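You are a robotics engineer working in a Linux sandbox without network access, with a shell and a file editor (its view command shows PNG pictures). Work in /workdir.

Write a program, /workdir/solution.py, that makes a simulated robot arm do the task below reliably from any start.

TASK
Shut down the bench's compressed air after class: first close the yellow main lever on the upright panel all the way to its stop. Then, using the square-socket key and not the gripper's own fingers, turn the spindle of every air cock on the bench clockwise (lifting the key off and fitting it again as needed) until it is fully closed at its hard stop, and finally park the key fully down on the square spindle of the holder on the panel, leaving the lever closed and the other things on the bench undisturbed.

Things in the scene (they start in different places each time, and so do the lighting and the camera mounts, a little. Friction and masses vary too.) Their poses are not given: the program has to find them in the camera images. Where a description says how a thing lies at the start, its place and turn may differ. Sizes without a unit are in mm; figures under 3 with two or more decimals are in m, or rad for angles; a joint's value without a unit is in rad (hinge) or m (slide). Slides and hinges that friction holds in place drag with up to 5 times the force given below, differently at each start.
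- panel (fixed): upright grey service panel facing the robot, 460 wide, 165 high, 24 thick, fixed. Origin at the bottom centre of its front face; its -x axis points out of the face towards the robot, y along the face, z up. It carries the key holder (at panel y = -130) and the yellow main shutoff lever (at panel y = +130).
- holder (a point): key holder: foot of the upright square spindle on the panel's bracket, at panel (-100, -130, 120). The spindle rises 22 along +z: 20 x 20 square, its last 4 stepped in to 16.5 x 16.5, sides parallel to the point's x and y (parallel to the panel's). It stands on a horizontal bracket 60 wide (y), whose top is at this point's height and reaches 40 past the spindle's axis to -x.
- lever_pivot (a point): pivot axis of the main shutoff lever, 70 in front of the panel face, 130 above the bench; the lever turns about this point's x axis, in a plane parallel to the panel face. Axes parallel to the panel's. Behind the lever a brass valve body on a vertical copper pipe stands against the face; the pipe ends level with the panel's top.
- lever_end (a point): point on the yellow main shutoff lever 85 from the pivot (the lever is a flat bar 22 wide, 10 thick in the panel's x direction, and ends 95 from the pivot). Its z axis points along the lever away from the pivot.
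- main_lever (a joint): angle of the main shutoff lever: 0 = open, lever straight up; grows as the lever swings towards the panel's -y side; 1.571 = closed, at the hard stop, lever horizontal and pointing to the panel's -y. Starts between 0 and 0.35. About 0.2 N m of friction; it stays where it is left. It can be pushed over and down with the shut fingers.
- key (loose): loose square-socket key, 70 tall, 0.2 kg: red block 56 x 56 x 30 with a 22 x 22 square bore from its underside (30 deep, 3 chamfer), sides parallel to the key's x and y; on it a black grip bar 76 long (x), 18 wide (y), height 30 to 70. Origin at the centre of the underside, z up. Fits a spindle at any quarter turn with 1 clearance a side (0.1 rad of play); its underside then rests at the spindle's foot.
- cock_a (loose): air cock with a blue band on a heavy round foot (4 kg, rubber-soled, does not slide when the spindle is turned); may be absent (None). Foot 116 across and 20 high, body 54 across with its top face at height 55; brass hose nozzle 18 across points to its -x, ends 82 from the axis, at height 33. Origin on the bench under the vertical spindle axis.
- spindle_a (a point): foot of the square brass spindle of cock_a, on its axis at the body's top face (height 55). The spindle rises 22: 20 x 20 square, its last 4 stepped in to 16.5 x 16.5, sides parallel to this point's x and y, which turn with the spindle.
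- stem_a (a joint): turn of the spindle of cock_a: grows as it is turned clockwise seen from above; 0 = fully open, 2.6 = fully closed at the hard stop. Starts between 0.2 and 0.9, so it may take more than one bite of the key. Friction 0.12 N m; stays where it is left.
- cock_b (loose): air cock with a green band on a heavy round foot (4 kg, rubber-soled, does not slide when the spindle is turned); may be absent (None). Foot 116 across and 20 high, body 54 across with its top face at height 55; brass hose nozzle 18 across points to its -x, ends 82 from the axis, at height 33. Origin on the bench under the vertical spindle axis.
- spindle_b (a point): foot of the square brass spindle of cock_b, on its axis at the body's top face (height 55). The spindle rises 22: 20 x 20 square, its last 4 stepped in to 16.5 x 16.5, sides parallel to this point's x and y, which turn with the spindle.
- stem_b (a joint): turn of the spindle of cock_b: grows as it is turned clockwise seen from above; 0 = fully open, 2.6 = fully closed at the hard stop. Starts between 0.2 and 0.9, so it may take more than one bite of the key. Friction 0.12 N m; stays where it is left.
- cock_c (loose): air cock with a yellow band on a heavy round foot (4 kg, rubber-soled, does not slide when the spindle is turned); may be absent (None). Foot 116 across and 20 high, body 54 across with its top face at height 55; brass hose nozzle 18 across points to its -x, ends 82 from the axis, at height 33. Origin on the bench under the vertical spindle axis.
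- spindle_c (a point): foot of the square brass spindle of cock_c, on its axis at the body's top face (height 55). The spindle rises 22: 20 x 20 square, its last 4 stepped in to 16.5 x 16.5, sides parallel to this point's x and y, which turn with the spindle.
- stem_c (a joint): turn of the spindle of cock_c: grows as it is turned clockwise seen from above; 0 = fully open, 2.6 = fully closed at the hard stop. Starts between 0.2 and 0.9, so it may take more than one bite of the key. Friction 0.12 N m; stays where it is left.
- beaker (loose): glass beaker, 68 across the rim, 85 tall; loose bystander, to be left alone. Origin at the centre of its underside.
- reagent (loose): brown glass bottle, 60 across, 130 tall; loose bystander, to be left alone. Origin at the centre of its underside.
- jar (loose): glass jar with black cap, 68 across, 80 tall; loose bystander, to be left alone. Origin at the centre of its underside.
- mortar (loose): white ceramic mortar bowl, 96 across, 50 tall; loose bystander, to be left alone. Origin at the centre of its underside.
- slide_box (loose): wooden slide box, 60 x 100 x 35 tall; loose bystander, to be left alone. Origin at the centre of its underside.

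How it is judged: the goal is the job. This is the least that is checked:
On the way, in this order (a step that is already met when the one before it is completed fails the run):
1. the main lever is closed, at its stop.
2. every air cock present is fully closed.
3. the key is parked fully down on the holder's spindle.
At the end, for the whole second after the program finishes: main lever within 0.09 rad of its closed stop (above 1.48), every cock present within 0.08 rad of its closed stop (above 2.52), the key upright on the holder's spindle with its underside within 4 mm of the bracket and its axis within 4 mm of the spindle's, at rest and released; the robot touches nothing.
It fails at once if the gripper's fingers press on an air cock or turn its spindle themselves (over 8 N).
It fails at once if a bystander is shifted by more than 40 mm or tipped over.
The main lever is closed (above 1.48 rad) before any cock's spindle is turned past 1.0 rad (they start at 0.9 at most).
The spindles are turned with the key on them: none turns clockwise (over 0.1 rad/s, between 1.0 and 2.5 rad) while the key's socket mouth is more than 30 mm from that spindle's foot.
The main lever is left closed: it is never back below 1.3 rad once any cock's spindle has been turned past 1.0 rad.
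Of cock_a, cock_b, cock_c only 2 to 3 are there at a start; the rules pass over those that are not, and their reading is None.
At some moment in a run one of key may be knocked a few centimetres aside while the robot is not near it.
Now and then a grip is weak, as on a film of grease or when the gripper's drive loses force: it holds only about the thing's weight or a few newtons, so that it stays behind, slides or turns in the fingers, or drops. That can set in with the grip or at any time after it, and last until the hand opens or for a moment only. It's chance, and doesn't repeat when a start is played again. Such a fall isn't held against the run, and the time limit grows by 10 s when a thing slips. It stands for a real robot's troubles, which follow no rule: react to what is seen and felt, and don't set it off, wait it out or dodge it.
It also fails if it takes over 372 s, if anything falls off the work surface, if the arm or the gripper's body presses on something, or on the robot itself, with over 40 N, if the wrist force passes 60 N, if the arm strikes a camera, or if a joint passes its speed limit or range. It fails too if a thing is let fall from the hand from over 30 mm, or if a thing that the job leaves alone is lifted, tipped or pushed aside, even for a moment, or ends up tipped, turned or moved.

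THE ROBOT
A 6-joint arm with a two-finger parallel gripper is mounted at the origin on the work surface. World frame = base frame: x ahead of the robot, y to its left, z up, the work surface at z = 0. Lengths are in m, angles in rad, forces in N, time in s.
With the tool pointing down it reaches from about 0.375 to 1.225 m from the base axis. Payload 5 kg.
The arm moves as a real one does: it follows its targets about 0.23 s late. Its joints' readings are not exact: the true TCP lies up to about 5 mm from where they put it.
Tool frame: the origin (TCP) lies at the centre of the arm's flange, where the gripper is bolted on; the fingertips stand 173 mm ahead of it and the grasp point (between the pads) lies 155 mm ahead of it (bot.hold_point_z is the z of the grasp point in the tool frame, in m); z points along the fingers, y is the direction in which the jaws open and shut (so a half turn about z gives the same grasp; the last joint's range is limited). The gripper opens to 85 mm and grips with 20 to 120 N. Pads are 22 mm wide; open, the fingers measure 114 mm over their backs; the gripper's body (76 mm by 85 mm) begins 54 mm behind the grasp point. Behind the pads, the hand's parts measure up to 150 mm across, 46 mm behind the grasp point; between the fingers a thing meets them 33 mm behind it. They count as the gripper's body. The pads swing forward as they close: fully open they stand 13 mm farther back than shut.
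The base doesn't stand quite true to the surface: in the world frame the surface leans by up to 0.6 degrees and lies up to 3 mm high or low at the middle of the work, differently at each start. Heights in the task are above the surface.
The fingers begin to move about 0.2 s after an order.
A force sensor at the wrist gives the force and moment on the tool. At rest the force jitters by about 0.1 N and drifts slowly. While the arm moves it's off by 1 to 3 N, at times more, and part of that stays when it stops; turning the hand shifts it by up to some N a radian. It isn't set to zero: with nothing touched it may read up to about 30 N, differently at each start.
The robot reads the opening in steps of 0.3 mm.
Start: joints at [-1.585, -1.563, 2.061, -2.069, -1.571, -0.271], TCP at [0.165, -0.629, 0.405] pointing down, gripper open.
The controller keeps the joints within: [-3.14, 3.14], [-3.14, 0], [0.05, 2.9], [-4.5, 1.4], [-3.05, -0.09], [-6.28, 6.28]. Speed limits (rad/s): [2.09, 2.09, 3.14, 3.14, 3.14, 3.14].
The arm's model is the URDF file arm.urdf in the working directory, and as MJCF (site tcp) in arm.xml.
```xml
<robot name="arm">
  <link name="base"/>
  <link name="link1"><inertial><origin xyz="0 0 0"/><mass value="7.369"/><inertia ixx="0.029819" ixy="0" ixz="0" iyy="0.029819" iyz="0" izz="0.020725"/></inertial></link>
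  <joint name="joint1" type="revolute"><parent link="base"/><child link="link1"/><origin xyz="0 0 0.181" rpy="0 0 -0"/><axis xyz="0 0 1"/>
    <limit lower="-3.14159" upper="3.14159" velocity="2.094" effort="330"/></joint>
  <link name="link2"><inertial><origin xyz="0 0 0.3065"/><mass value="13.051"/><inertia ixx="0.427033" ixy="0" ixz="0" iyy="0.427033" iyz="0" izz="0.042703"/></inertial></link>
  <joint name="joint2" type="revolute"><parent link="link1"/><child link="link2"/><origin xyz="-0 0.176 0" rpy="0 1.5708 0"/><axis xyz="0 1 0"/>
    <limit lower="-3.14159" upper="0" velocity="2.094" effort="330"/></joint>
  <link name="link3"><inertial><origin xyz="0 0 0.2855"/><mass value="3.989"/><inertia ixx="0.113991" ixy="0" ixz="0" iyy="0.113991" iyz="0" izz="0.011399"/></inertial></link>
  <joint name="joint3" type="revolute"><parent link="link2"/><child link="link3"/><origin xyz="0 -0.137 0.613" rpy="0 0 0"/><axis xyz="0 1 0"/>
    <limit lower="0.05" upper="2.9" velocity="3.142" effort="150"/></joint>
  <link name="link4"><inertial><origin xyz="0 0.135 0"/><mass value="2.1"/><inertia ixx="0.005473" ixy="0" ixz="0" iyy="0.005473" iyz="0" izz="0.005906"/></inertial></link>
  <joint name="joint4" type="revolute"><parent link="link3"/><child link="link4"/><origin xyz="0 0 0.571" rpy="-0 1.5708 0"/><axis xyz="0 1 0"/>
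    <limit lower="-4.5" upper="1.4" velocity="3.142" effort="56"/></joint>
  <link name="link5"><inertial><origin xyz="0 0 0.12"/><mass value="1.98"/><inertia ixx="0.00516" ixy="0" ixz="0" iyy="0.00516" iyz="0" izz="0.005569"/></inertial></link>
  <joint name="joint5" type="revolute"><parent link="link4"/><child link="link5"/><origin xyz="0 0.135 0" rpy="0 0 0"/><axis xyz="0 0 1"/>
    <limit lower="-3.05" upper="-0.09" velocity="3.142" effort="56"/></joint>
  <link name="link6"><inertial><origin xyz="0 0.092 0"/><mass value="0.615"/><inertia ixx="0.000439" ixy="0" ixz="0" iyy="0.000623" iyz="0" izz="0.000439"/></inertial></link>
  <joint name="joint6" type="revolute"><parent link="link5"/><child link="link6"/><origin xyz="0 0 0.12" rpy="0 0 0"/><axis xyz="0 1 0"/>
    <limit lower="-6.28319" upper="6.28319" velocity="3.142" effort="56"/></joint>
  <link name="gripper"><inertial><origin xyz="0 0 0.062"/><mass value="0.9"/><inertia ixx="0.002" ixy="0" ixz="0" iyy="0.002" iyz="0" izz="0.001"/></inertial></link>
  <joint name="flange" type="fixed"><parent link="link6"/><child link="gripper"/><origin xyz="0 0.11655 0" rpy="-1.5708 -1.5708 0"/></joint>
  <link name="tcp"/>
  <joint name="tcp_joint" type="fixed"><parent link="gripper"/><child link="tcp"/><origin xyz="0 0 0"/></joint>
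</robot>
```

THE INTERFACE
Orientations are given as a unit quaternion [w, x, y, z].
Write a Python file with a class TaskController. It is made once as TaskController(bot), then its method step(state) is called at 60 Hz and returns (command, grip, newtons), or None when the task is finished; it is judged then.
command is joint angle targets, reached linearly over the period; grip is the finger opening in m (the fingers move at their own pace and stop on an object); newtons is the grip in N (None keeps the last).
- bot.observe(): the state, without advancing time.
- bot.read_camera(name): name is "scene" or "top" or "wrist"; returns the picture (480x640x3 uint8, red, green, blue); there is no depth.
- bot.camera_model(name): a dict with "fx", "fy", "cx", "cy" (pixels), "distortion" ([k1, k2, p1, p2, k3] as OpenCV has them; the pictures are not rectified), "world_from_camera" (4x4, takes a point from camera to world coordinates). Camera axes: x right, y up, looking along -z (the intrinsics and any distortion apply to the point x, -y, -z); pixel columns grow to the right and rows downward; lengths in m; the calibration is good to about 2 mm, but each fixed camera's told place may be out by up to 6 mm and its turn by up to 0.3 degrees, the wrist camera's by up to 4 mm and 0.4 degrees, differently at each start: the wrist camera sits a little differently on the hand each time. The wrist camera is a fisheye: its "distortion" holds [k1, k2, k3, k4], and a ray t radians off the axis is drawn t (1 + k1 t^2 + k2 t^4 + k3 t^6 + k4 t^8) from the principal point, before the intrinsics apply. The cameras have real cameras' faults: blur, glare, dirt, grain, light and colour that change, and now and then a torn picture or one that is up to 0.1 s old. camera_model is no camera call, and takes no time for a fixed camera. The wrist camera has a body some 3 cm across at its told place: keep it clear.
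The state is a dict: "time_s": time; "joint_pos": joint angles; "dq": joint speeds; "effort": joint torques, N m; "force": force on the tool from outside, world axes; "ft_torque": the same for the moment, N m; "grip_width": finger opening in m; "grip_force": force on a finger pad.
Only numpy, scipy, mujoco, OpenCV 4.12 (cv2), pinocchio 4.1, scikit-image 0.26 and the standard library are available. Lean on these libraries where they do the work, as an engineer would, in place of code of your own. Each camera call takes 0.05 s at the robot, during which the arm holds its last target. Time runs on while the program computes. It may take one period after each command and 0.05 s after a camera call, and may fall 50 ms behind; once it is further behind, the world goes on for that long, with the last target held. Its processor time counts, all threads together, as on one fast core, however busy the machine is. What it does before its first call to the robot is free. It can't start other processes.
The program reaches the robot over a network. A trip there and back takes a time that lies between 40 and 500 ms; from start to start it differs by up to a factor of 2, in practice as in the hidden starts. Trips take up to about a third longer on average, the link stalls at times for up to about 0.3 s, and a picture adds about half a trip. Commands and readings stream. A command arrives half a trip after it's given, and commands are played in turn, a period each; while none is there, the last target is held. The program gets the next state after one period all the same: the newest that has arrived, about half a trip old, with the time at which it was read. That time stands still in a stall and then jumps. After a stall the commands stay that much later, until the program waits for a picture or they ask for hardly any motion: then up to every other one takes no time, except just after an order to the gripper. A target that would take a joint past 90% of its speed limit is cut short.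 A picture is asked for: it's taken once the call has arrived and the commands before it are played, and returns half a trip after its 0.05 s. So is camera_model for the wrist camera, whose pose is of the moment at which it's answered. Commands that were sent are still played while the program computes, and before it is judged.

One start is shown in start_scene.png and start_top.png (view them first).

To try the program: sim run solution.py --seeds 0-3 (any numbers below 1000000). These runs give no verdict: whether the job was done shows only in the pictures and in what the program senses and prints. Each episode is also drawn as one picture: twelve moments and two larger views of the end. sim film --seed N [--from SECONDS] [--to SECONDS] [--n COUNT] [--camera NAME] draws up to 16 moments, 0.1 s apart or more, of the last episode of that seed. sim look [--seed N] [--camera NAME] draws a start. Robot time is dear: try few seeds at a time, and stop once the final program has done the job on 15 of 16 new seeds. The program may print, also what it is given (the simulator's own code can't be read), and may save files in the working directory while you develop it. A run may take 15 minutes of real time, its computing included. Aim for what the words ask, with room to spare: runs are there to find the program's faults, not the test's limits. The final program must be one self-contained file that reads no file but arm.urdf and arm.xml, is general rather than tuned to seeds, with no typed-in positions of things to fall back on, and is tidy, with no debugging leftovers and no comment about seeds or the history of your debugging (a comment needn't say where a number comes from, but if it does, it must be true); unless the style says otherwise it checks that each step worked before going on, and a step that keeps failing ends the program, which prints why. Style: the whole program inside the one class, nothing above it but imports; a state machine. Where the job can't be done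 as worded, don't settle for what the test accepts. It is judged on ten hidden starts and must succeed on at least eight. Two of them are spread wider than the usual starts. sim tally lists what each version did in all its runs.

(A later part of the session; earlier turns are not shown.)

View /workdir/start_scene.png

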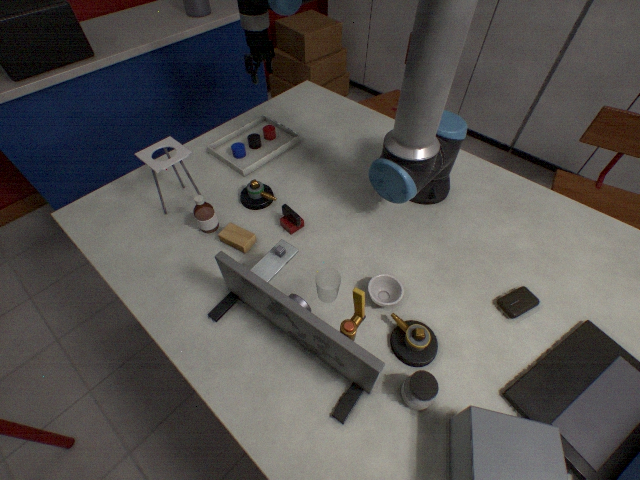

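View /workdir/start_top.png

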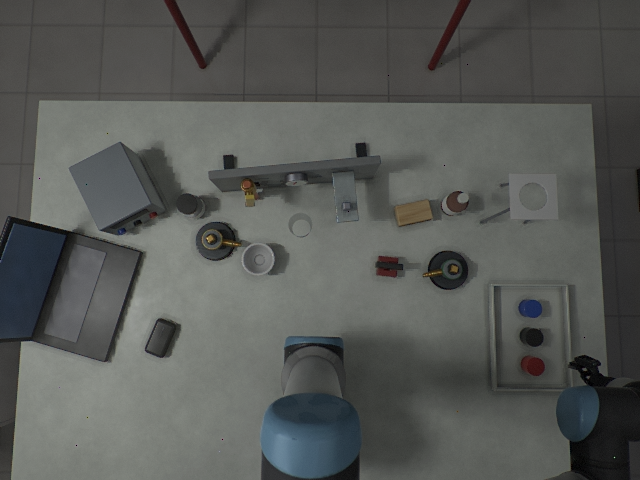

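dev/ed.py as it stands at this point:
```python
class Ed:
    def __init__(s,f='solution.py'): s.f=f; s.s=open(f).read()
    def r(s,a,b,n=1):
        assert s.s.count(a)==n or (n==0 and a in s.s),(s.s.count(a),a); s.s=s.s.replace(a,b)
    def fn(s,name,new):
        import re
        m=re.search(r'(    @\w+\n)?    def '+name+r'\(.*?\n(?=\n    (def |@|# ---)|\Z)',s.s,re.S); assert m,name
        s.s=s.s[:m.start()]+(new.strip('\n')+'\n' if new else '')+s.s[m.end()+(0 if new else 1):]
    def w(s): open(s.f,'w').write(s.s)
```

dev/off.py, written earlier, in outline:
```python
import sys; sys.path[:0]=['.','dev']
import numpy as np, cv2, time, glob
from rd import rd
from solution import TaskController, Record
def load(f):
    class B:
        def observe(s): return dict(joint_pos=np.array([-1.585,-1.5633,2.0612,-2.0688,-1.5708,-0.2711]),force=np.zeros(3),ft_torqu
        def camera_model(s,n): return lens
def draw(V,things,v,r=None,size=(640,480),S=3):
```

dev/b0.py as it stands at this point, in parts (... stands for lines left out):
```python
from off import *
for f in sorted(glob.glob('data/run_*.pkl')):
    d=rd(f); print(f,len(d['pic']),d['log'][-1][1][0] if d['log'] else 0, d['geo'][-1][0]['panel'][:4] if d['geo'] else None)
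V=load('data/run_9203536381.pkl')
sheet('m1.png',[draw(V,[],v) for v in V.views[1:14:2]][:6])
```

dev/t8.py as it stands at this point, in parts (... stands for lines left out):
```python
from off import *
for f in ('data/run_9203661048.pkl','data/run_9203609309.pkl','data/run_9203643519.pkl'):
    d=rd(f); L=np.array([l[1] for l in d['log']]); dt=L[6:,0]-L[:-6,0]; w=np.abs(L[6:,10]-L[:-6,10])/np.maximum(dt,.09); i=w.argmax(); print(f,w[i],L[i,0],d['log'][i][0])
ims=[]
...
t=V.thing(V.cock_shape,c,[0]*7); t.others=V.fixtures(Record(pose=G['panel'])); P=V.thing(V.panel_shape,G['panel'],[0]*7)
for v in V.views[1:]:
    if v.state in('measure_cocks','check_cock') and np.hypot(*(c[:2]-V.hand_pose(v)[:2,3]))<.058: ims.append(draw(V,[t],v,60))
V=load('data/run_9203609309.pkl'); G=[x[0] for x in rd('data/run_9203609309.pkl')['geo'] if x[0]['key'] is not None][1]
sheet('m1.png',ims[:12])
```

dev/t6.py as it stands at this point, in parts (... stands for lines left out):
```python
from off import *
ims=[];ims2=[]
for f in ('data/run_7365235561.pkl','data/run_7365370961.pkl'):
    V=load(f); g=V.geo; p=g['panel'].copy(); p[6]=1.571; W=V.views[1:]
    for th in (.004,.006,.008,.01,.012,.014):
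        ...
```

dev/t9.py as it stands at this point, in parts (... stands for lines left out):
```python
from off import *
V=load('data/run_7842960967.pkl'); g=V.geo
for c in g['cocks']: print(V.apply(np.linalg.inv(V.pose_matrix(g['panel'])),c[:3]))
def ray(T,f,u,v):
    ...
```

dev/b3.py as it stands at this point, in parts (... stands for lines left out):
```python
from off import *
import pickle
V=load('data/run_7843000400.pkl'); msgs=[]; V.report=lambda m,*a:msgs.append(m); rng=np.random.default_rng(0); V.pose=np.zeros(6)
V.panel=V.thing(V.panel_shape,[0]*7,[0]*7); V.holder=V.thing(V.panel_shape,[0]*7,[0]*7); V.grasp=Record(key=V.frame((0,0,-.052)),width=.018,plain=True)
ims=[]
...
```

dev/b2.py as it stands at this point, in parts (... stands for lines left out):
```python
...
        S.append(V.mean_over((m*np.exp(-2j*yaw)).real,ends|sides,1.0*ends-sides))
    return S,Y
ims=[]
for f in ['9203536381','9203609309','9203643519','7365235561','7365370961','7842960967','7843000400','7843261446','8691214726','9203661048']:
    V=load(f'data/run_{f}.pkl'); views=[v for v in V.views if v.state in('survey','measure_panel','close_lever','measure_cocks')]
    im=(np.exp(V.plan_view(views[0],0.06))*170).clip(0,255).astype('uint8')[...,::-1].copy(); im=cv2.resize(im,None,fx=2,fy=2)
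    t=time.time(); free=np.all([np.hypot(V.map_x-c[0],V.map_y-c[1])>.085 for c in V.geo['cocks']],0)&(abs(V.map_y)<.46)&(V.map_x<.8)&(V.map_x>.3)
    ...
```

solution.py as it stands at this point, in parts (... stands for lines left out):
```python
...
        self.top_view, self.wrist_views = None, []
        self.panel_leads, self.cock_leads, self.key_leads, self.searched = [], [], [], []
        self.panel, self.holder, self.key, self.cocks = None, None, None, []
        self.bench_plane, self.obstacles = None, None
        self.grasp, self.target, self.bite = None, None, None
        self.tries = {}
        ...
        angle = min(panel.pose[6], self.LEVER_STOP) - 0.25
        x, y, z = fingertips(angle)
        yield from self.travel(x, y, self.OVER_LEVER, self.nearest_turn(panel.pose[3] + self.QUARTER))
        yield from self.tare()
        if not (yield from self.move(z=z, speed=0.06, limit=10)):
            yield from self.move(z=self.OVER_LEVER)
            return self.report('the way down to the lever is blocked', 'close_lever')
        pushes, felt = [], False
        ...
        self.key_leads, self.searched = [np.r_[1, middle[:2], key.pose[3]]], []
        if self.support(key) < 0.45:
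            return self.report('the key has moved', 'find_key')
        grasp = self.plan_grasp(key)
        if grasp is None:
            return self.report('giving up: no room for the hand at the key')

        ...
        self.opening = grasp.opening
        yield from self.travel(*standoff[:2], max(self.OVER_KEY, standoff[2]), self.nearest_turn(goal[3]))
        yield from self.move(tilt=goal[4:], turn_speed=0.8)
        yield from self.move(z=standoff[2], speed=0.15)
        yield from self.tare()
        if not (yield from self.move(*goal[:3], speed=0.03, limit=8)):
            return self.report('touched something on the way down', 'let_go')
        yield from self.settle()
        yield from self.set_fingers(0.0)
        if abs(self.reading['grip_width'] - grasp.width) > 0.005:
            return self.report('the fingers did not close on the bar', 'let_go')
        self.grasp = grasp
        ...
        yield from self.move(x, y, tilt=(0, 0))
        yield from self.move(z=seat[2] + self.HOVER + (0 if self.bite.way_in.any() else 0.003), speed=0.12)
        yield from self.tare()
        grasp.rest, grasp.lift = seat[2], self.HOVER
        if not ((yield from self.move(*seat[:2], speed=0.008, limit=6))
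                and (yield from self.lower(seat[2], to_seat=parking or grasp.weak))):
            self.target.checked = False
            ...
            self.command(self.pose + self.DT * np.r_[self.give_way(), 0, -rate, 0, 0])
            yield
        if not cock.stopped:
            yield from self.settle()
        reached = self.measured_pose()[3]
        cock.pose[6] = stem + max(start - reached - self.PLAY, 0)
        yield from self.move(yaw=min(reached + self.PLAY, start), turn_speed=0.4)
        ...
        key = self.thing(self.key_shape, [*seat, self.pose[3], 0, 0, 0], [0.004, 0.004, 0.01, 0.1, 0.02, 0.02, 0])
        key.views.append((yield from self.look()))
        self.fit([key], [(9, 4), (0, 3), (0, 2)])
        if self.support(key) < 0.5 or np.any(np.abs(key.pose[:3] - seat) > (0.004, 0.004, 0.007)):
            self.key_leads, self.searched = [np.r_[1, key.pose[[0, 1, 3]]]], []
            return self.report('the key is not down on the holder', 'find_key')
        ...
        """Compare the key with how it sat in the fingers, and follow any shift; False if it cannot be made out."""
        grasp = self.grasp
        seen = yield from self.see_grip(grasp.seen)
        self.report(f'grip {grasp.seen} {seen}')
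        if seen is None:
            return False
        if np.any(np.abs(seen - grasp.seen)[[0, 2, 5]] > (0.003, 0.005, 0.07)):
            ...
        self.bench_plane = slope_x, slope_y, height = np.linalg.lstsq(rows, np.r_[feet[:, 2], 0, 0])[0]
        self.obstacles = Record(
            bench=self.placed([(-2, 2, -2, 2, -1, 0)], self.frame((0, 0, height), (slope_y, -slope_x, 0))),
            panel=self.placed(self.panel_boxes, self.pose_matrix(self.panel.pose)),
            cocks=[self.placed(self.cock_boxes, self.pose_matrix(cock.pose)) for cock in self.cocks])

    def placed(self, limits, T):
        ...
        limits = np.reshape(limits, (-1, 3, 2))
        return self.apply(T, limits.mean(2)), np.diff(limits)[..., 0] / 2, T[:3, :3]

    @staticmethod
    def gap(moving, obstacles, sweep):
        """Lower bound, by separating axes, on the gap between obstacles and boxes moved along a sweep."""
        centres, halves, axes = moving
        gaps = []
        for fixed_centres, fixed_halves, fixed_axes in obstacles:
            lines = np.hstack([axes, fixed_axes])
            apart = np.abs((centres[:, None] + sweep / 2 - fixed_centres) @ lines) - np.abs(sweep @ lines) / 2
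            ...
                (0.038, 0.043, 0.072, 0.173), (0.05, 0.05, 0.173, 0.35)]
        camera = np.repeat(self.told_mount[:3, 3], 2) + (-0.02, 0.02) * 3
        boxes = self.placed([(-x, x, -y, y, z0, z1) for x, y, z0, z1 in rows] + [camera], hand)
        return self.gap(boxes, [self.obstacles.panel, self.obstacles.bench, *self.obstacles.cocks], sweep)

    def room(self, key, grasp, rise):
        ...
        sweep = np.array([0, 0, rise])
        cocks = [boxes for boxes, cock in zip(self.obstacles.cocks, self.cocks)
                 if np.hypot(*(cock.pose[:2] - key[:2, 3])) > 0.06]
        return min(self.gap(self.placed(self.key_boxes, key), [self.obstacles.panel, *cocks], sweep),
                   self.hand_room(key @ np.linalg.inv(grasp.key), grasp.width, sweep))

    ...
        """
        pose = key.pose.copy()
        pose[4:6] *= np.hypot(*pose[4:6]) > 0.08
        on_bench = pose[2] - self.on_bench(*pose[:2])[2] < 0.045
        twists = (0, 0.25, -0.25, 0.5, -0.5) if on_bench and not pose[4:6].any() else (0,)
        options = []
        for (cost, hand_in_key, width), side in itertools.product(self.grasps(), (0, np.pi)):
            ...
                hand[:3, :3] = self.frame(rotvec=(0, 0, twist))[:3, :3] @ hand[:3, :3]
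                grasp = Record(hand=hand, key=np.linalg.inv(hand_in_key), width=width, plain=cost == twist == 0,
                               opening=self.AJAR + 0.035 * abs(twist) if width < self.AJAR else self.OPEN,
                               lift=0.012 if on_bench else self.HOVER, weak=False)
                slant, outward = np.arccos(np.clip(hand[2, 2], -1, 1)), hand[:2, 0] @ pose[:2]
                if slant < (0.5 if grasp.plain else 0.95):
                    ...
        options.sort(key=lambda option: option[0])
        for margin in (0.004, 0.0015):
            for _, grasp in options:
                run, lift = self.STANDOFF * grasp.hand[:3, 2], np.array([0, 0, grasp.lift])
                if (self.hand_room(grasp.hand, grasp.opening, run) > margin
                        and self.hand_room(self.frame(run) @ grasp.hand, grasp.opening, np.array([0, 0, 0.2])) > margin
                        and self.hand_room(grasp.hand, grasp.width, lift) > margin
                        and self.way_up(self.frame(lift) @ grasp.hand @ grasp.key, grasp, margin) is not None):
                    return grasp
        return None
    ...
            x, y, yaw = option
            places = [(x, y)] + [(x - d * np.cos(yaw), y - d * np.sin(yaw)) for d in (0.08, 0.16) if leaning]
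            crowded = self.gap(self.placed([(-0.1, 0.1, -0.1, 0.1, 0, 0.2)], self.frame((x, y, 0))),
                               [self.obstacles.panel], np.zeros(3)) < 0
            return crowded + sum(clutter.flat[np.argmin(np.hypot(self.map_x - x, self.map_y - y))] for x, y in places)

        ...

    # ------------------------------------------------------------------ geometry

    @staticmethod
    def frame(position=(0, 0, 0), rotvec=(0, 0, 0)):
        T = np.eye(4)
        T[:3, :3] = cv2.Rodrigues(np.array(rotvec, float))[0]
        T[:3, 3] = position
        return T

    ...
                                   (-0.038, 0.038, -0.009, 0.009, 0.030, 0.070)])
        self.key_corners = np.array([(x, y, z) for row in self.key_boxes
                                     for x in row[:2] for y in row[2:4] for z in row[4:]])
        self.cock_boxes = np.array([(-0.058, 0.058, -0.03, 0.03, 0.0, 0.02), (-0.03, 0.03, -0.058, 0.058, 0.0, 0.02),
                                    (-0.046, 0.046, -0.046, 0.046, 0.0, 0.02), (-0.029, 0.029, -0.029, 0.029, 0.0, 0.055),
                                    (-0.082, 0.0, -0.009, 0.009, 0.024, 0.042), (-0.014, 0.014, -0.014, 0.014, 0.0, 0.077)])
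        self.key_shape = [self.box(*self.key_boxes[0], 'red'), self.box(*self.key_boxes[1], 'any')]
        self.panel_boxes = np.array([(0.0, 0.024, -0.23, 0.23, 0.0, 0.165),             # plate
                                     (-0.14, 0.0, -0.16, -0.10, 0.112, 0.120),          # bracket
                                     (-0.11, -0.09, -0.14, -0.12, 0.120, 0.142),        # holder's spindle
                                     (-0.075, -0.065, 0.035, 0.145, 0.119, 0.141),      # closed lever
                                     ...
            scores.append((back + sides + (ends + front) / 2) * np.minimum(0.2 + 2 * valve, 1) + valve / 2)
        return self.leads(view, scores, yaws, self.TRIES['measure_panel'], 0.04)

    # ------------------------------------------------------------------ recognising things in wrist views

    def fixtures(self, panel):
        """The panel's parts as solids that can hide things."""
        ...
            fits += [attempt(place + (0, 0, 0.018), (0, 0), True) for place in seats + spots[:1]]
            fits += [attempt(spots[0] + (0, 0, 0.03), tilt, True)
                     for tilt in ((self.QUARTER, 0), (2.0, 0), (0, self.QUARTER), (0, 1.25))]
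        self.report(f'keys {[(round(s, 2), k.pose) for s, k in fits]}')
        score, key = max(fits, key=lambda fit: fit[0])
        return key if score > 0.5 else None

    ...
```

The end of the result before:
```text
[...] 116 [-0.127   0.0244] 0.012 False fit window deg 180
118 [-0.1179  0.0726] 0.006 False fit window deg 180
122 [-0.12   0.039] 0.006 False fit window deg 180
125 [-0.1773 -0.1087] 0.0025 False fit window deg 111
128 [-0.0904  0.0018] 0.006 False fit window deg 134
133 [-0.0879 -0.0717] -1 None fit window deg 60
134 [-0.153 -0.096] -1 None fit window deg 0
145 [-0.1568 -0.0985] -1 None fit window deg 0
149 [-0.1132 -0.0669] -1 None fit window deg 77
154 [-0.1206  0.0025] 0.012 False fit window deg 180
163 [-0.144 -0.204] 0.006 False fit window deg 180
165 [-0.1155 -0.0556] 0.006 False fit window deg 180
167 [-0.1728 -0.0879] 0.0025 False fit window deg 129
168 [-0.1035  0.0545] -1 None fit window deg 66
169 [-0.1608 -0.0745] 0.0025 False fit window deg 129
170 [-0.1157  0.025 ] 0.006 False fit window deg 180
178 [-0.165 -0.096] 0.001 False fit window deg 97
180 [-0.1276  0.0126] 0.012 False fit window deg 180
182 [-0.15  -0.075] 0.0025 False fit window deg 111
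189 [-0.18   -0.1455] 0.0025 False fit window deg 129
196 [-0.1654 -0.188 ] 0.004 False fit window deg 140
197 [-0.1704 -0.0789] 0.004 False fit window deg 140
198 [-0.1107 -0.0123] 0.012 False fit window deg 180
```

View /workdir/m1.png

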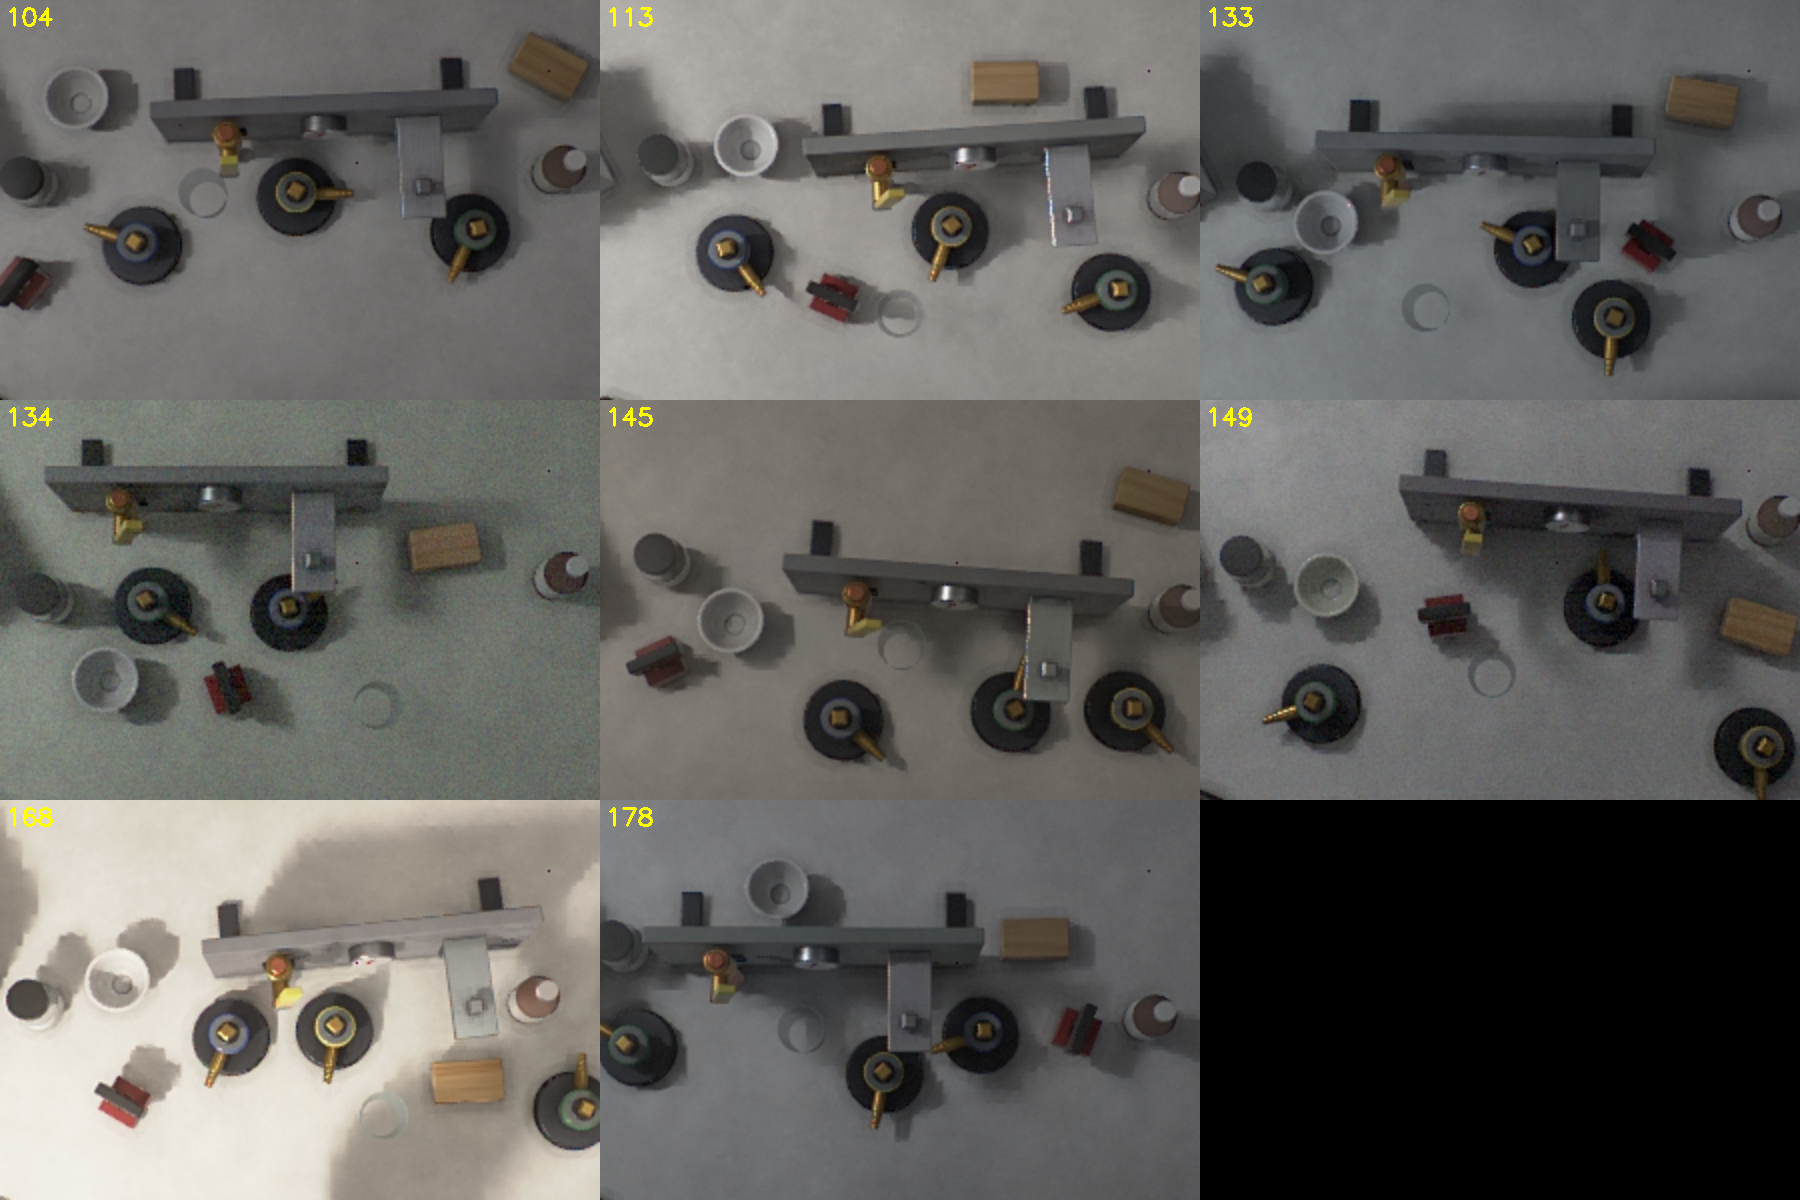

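```bash
cd /workdir && cp solution.py dev/sol_v7.py && cat > dev/e20.py <<'E'
from ed import Ed
e=Ed()
e.r("        self.report(f'grip {grasp.seen} {seen}')\n","")
e.r("        self.report(f'keys {[(round(s, 2), k.pose) for s, k in fits]}')\n","")
# bystanders
e.r("""        grasp = self.plan_grasp(key)
""","""        if not self.bystanders:
            self.bystanders = self.spot_bystanders(middle)
            self.map_obstacles()
        grasp = self.plan_grasp(key)
""")
e.r("self.bench_plane, self.obstacles = None, None","self.bench_plane, self.obstacles, self.bystanders = None, None, []")
e.r("""            panel=self.placed(self.panel_boxes, self.pose_matrix(self.panel.pose)),
""","""            others=[self.placed(self.panel_boxes, self.pose_matrix(self.panel.pose)), *self.bystanders],
""")
e.r("[self.obstacles.panel, self.obstacles.bench, *self.obstacles.cocks]","[self.obstacles.bench, *self.obstacles.others, *self.obstacles.cocks]")
e.r("[self.obstacles.panel, *cocks]","self.obstacles.others + cocks")
e.r("[self.obstacles.panel], np.zeros(3)) < 0","self.obstacles.others + self.obstacles.cocks, np.zeros(3)) < 0")
e.r("""    @staticmethod
    def gap(""","""    @staticmethod
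    def round_boxes(radius, height):
        return [(-radius * a, radius * a, -radius * b, radius * b, 0.0, height) for a, b in ((1, 0.52), (0.52, 1), (0.8, 0.8))]

    @staticmethod
    def gap(""")
e.r("""np.array([(-0.058, 0.058, -0.03, 0.03, 0.0, 0.02), (-0.03, 0.03, -0.058, 0.058, 0.0, 0.02),
                                    (-0.046, 0.046, -0.046, 0.046, 0.0, 0.02), (-0.029, 0.029, -0.029, 0.029, 0.0, 0.055),
""","""np.array([*self.round_boxes(0.058, 0.02), *self.round_boxes(0.029, 0.055),
""")
e.r("""    # ------------------------------------------------------------------ recognising things in wrist views
""","""    def edge_axes(self, height):
        \"\"\"Edge normals on a level plane, as doubled angles, averaged over the views that are near each cell.\"\"\"
        total, weights = 0, 0.5
        for view in (self.top_view, *self.wrist_views):
            grey = self.plan_view(view, height).mean(2)
            slope = cv2.Sobel(grey, -1, 0, 1, scale=1 / 8) + 1j * cv2.Sobel(grey, -1, 1, 0, scale=1 / 8)
            x, y, _ = self.camera_pose(view)[:3, 3]
            weight = 1 if view is self.top_view else np.exp(-(np.hypot(self.map_x - x, self.map_y - y) / 0.2) ** 2)
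            total, weights = total + weight * slope ** 2 / (np.abs(slope) ** 2 + 0.004 ** 2), weights + weight
        return total / weights

    def spot_bystanders(self, key_place):
        \"\"\"Boxes round the slide box, the mortar and the three vessels, each found by its upper rim.\"\"\"
        taken = [(cock.pose[:2], 0.085) for cock in self.cocks] + [(key_place[:2], 0.06)]

        def best(height, rims, yaws, count):
            axes = self.edge_axes(height)
            free = np.all([np.hypot(self.map_x - x, self.map_y - y) > radius for (x, y), radius in taken], axis=0)
            free &= np.hypot(self.map_x - self.panel.pose[0] + 0.15, self.map_y - self.panel.pose[1]) < 0.5
            scores = [free * (self.mean_over(axes.real, rim, normal.real) + self.mean_over(axes.imag, rim, normal.imag))
                      for rim, normal in rims]
            found = [lead for lead in self.leads(self.top_view, scores, yaws, count, 0.06) if lead[0] > 0.29]
            taken.extend((lead[1:3], 0.06) for lead in found)
            return [self.frame(self.on_bench(x, y), (0, 0, yaw)) for _, x, y, yaw in found]

        def ring(radius):
            x, y = self.stencil(radius + 0.01)
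            return np.exp(-((np.hypot(x, y) - radius) / 0.002) ** 2), np.exp(2j * np.arctan2(y, x))

        def oblong(yaw):
            x, y = np.abs(self.stencil(0.065, yaw))
            ends, sides = (abs(x - 0.05) < 0.002) & (y < 0.03), (abs(y - 0.03) < 0.002) & (x < 0.05)
            return ends | sides, (1.0 * ends - sides) * np.exp(2j * yaw)

        yaws = np.arange(18) * np.pi / 18
        boxes = [self.placed(self.round_boxes(0.052, 0.05), T) for T in best(0.05, [ring(0.047)], [0], 1)]
        boxes += [self.placed([(-0.054, 0.054, -0.034, 0.034, 0, 0.035)], T) for T in best(0.035, map(oblong, yaws), yaws, 1)]
        brown = self.brassiness(self.plan_view(self.top_view, 0.085))
        vessels = sorted(best(0.083, [ring(0.033)], [0], 5),
                         key=lambda T: -brown[np.hypot(self.map_x - T[0, 3], self.map_y - T[1, 3]) < 0.025].mean())
        boxes += [self.placed(self.round_boxes(0.038, 0.085), T) for T in vessels]
        return boxes + [self.placed(self.round_boxes(0.034, 0.13), T) for T in vessels[:1]]     # the brown bottle

    # ------------------------------------------------------------------ recognising things in wrist views
""")
e.r("""        yield from self.move(z=standoff[2], speed=0.15)
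        yield from self.tare()
        if not (yield from self.move(*goal[:3], speed=0.03, limit=8)):
""","""        yield from self.tare()
        if not ((yield from self.move(z=standoff[2], speed=0.12 if grasp.plain else 0.05, limit=12))
                and (yield from self.move(*goal[:3], speed=0.03, limit=10))):
""")
e.r("""        yield from self.settle()
        yield from self.set_fingers(0.0)
""","""        yield from self.tare()
        yield from self.set_fingers(0.0)
""")
e.r("(-0.14, 0.0, -0.16, -0.10, 0.112, 0.120)","(-0.14, 0.0, -0.16, -0.10, 0.110, 0.120)")
e.r("lift=0.012 if on_bench else self.HOVER, weak=False)","lift=lift, weak=False)")
e.r("""        on_bench = pose[2] - self.on_bench(*pose[:2])[2] < 0.045
""","""        height = pose[2] - self.on_bench(*pose[:2])[2]
        on_bench = height < 0.045
        lift = 0.012 if on_bench else self.HOVER if height < 0.1 else self.HOVER + 0.015
""")
e.r("run, lift = self.STANDOFF * grasp.hand[:3, 2], np.array([0, 0, grasp.lift])","run, rise = self.STANDOFF * grasp.hand[:3, 2], np.array([0, 0, lift])")
e.r("grasp.width, lift) > margin","grasp.width, rise) > margin")
e.r("self.frame(lift) @ grasp.hand","self.frame(rise) @ grasp.hand")
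e.r("grasp.rest, grasp.lift = seat[2], self.HOVER\n","grasp.rest, grasp.lift = seat[2], self.HOVER + 0.015 * parking\n")
e.r("> (0.004, 0.004, 0.007)","> (0.005, 0.005, 0.007)")
e.w()
E
python dev/e20.py && cat > dev/b4.py <<'E'
from off import *
import mujoco
ims=[]
for f in ['9203536381','9203609309','9203643519','7365235561','7365370961','7842960967','7843000400','7843261446','8691214726','9203661048']:
    V=load(f'data/run_{f}.pkl'); d=rd(f'data/run_{f}.pkl'); g=V.geo
    i=next(i for i,v in enumerate(V.views) if v.state=='grasp_key'); V.top_view=V.views[0]; V.wrist_views=[v for v in V.views[:i+1] if v.lens is V.wrist_lens]
    V.panel=V.thing(V.panel_shape,g['panel'],[0]*7); V.holder=V.panel; V.cocks=[Record(pose=c) for c in g['cocks']]; V.map_obstacles()
    key=next(x[0]['key'] for x in d['geo'] if x[0]['key'] is not None)
    t=time.time(); V.bystanders=V.spot_bystanders(key[:3]); V.map_obstacles(); t1=time.time(); gr=V.plan_grasp(Record(pose=key)); print(f,round(t1-t,2),round(time.time()-t1,2),gr and (gr.plain,V.pose_of(gr.hand,0),gr.opening))
    im=(np.exp(V.plan_view(V.top_view,0.06))*170).clip(0,255).astype('uint8')[...,::-1].copy(); im=cv2.resize(im,None,fx=2,fy=2)
    for C,H,A in V.bystanders:
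        for c,h in zip(C,H):
            P=np.array([c+A@(h*(a,b,0)) for a,b in((1,1),(1,-1),(-1,-1),(-1,1))]); cv2.polylines(im,[np.c_[(P[:,1]+.6)/.0015,(P[:,0]-.2)/.0015].astype(int)],1,(0,0,255) if h[2]>.05 else (0,255,0),1)
    ims.append(im[60:420])
sheet('m1.png',ims,2)
# joint speeds
for f in ['9203609309','9203661048','8691214726']:
    V=load(f'data/run_{f}.pkl'); d=rd(f'data/run_{f}.pkl'); L=np.array([l[1] for l in d['log']]); Q=[]; V.calibration[:]=0
    for r in L: V.command(r[1:7]); Q.append(V.joints)
    Q=np.array(Q); v=np.abs(np.diff(Q,axis=0))*60/np.array([2.09,2.09,3.14,3.14,3.14,3.14]); 
    from scipy.ndimage import median_filter
    v=median_filter(v,(5,1)); print(f,v.max(0),[(L[i,0],d['log'][i][0],L[i,1:4]) for i in [v.max(1).argmax()]])
E
python dev/b4.py
```

View /workdir/m1.png

```text
9203536381 0.93 0.02 (True, array([0.4376, 0.1562, 0.0531, 2.1898, 0.    , 0.    ]), 0.031)
9203609309 0.7 0.12 None
9203643519 0.68 0.02 (True, array([ 0.4577,  0.1467,  0.0517, -1.805 ,  0.    ,  0.    ]), 0.031)
7365235561 0.74 0.04 (True, array([ 0.4914, -0.1715,  0.048 , -3.0787,  0.    ,  0.    ]), 0.031)
7365370961 0.66 0.02 (np.False_, array([0.4723, 0.1706, 0.0348, 3.0726, 0.    , 0.    ]), 0.085)
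7842960967 0.78 0.03 (True, array([ 0.4605, -0.2152,  0.0478, -2.3596,  0.    ,  0.    ]), 0.031)
7843000400 0.69 0.02 (True, array([ 0.4121, -0.0215,  0.0511,  2.5218,  0.    ,  0.    ]), 0.031)
7843261446 0.96 0.02 (True, array([ 0.4731, -0.2368,  0.0501,  1.8091,  0.    ,  0.    ]), 0.031)
8691214726 1.04 0.1 (np.False_, array([ 0.5506,  0.1861,  0.0508,  0.9379, -0.    , -0.7854]), 0.031)
9203661048 1.0 0.02 (True, array([ 0.4123,  0.2648,  0.0525, -2.7964,  0.    ,  0.    ]), 0.031)
9203609309 [0.3518 0.2959 0.1101 0.2788 0.2536 0.8572] [(np.float64(125.8167), 'fit_key', array([0.3405, 0.1601, 0.18  ]))]
9203661048 [0.4126 0.2578 0.1073 0.2462 0.2153 0.9095] [(np.float64(74.7833), 'fit_key', array([0.3737, 0.0114, 0.2   ]))]
8691214726 [0.4414 0.2827 0.1117 0.3601 0.2558 5.0348] [(np.float64(114.7333), 'lift_key', array([ 0.2859, -0.2669,  0.0032]))]
```

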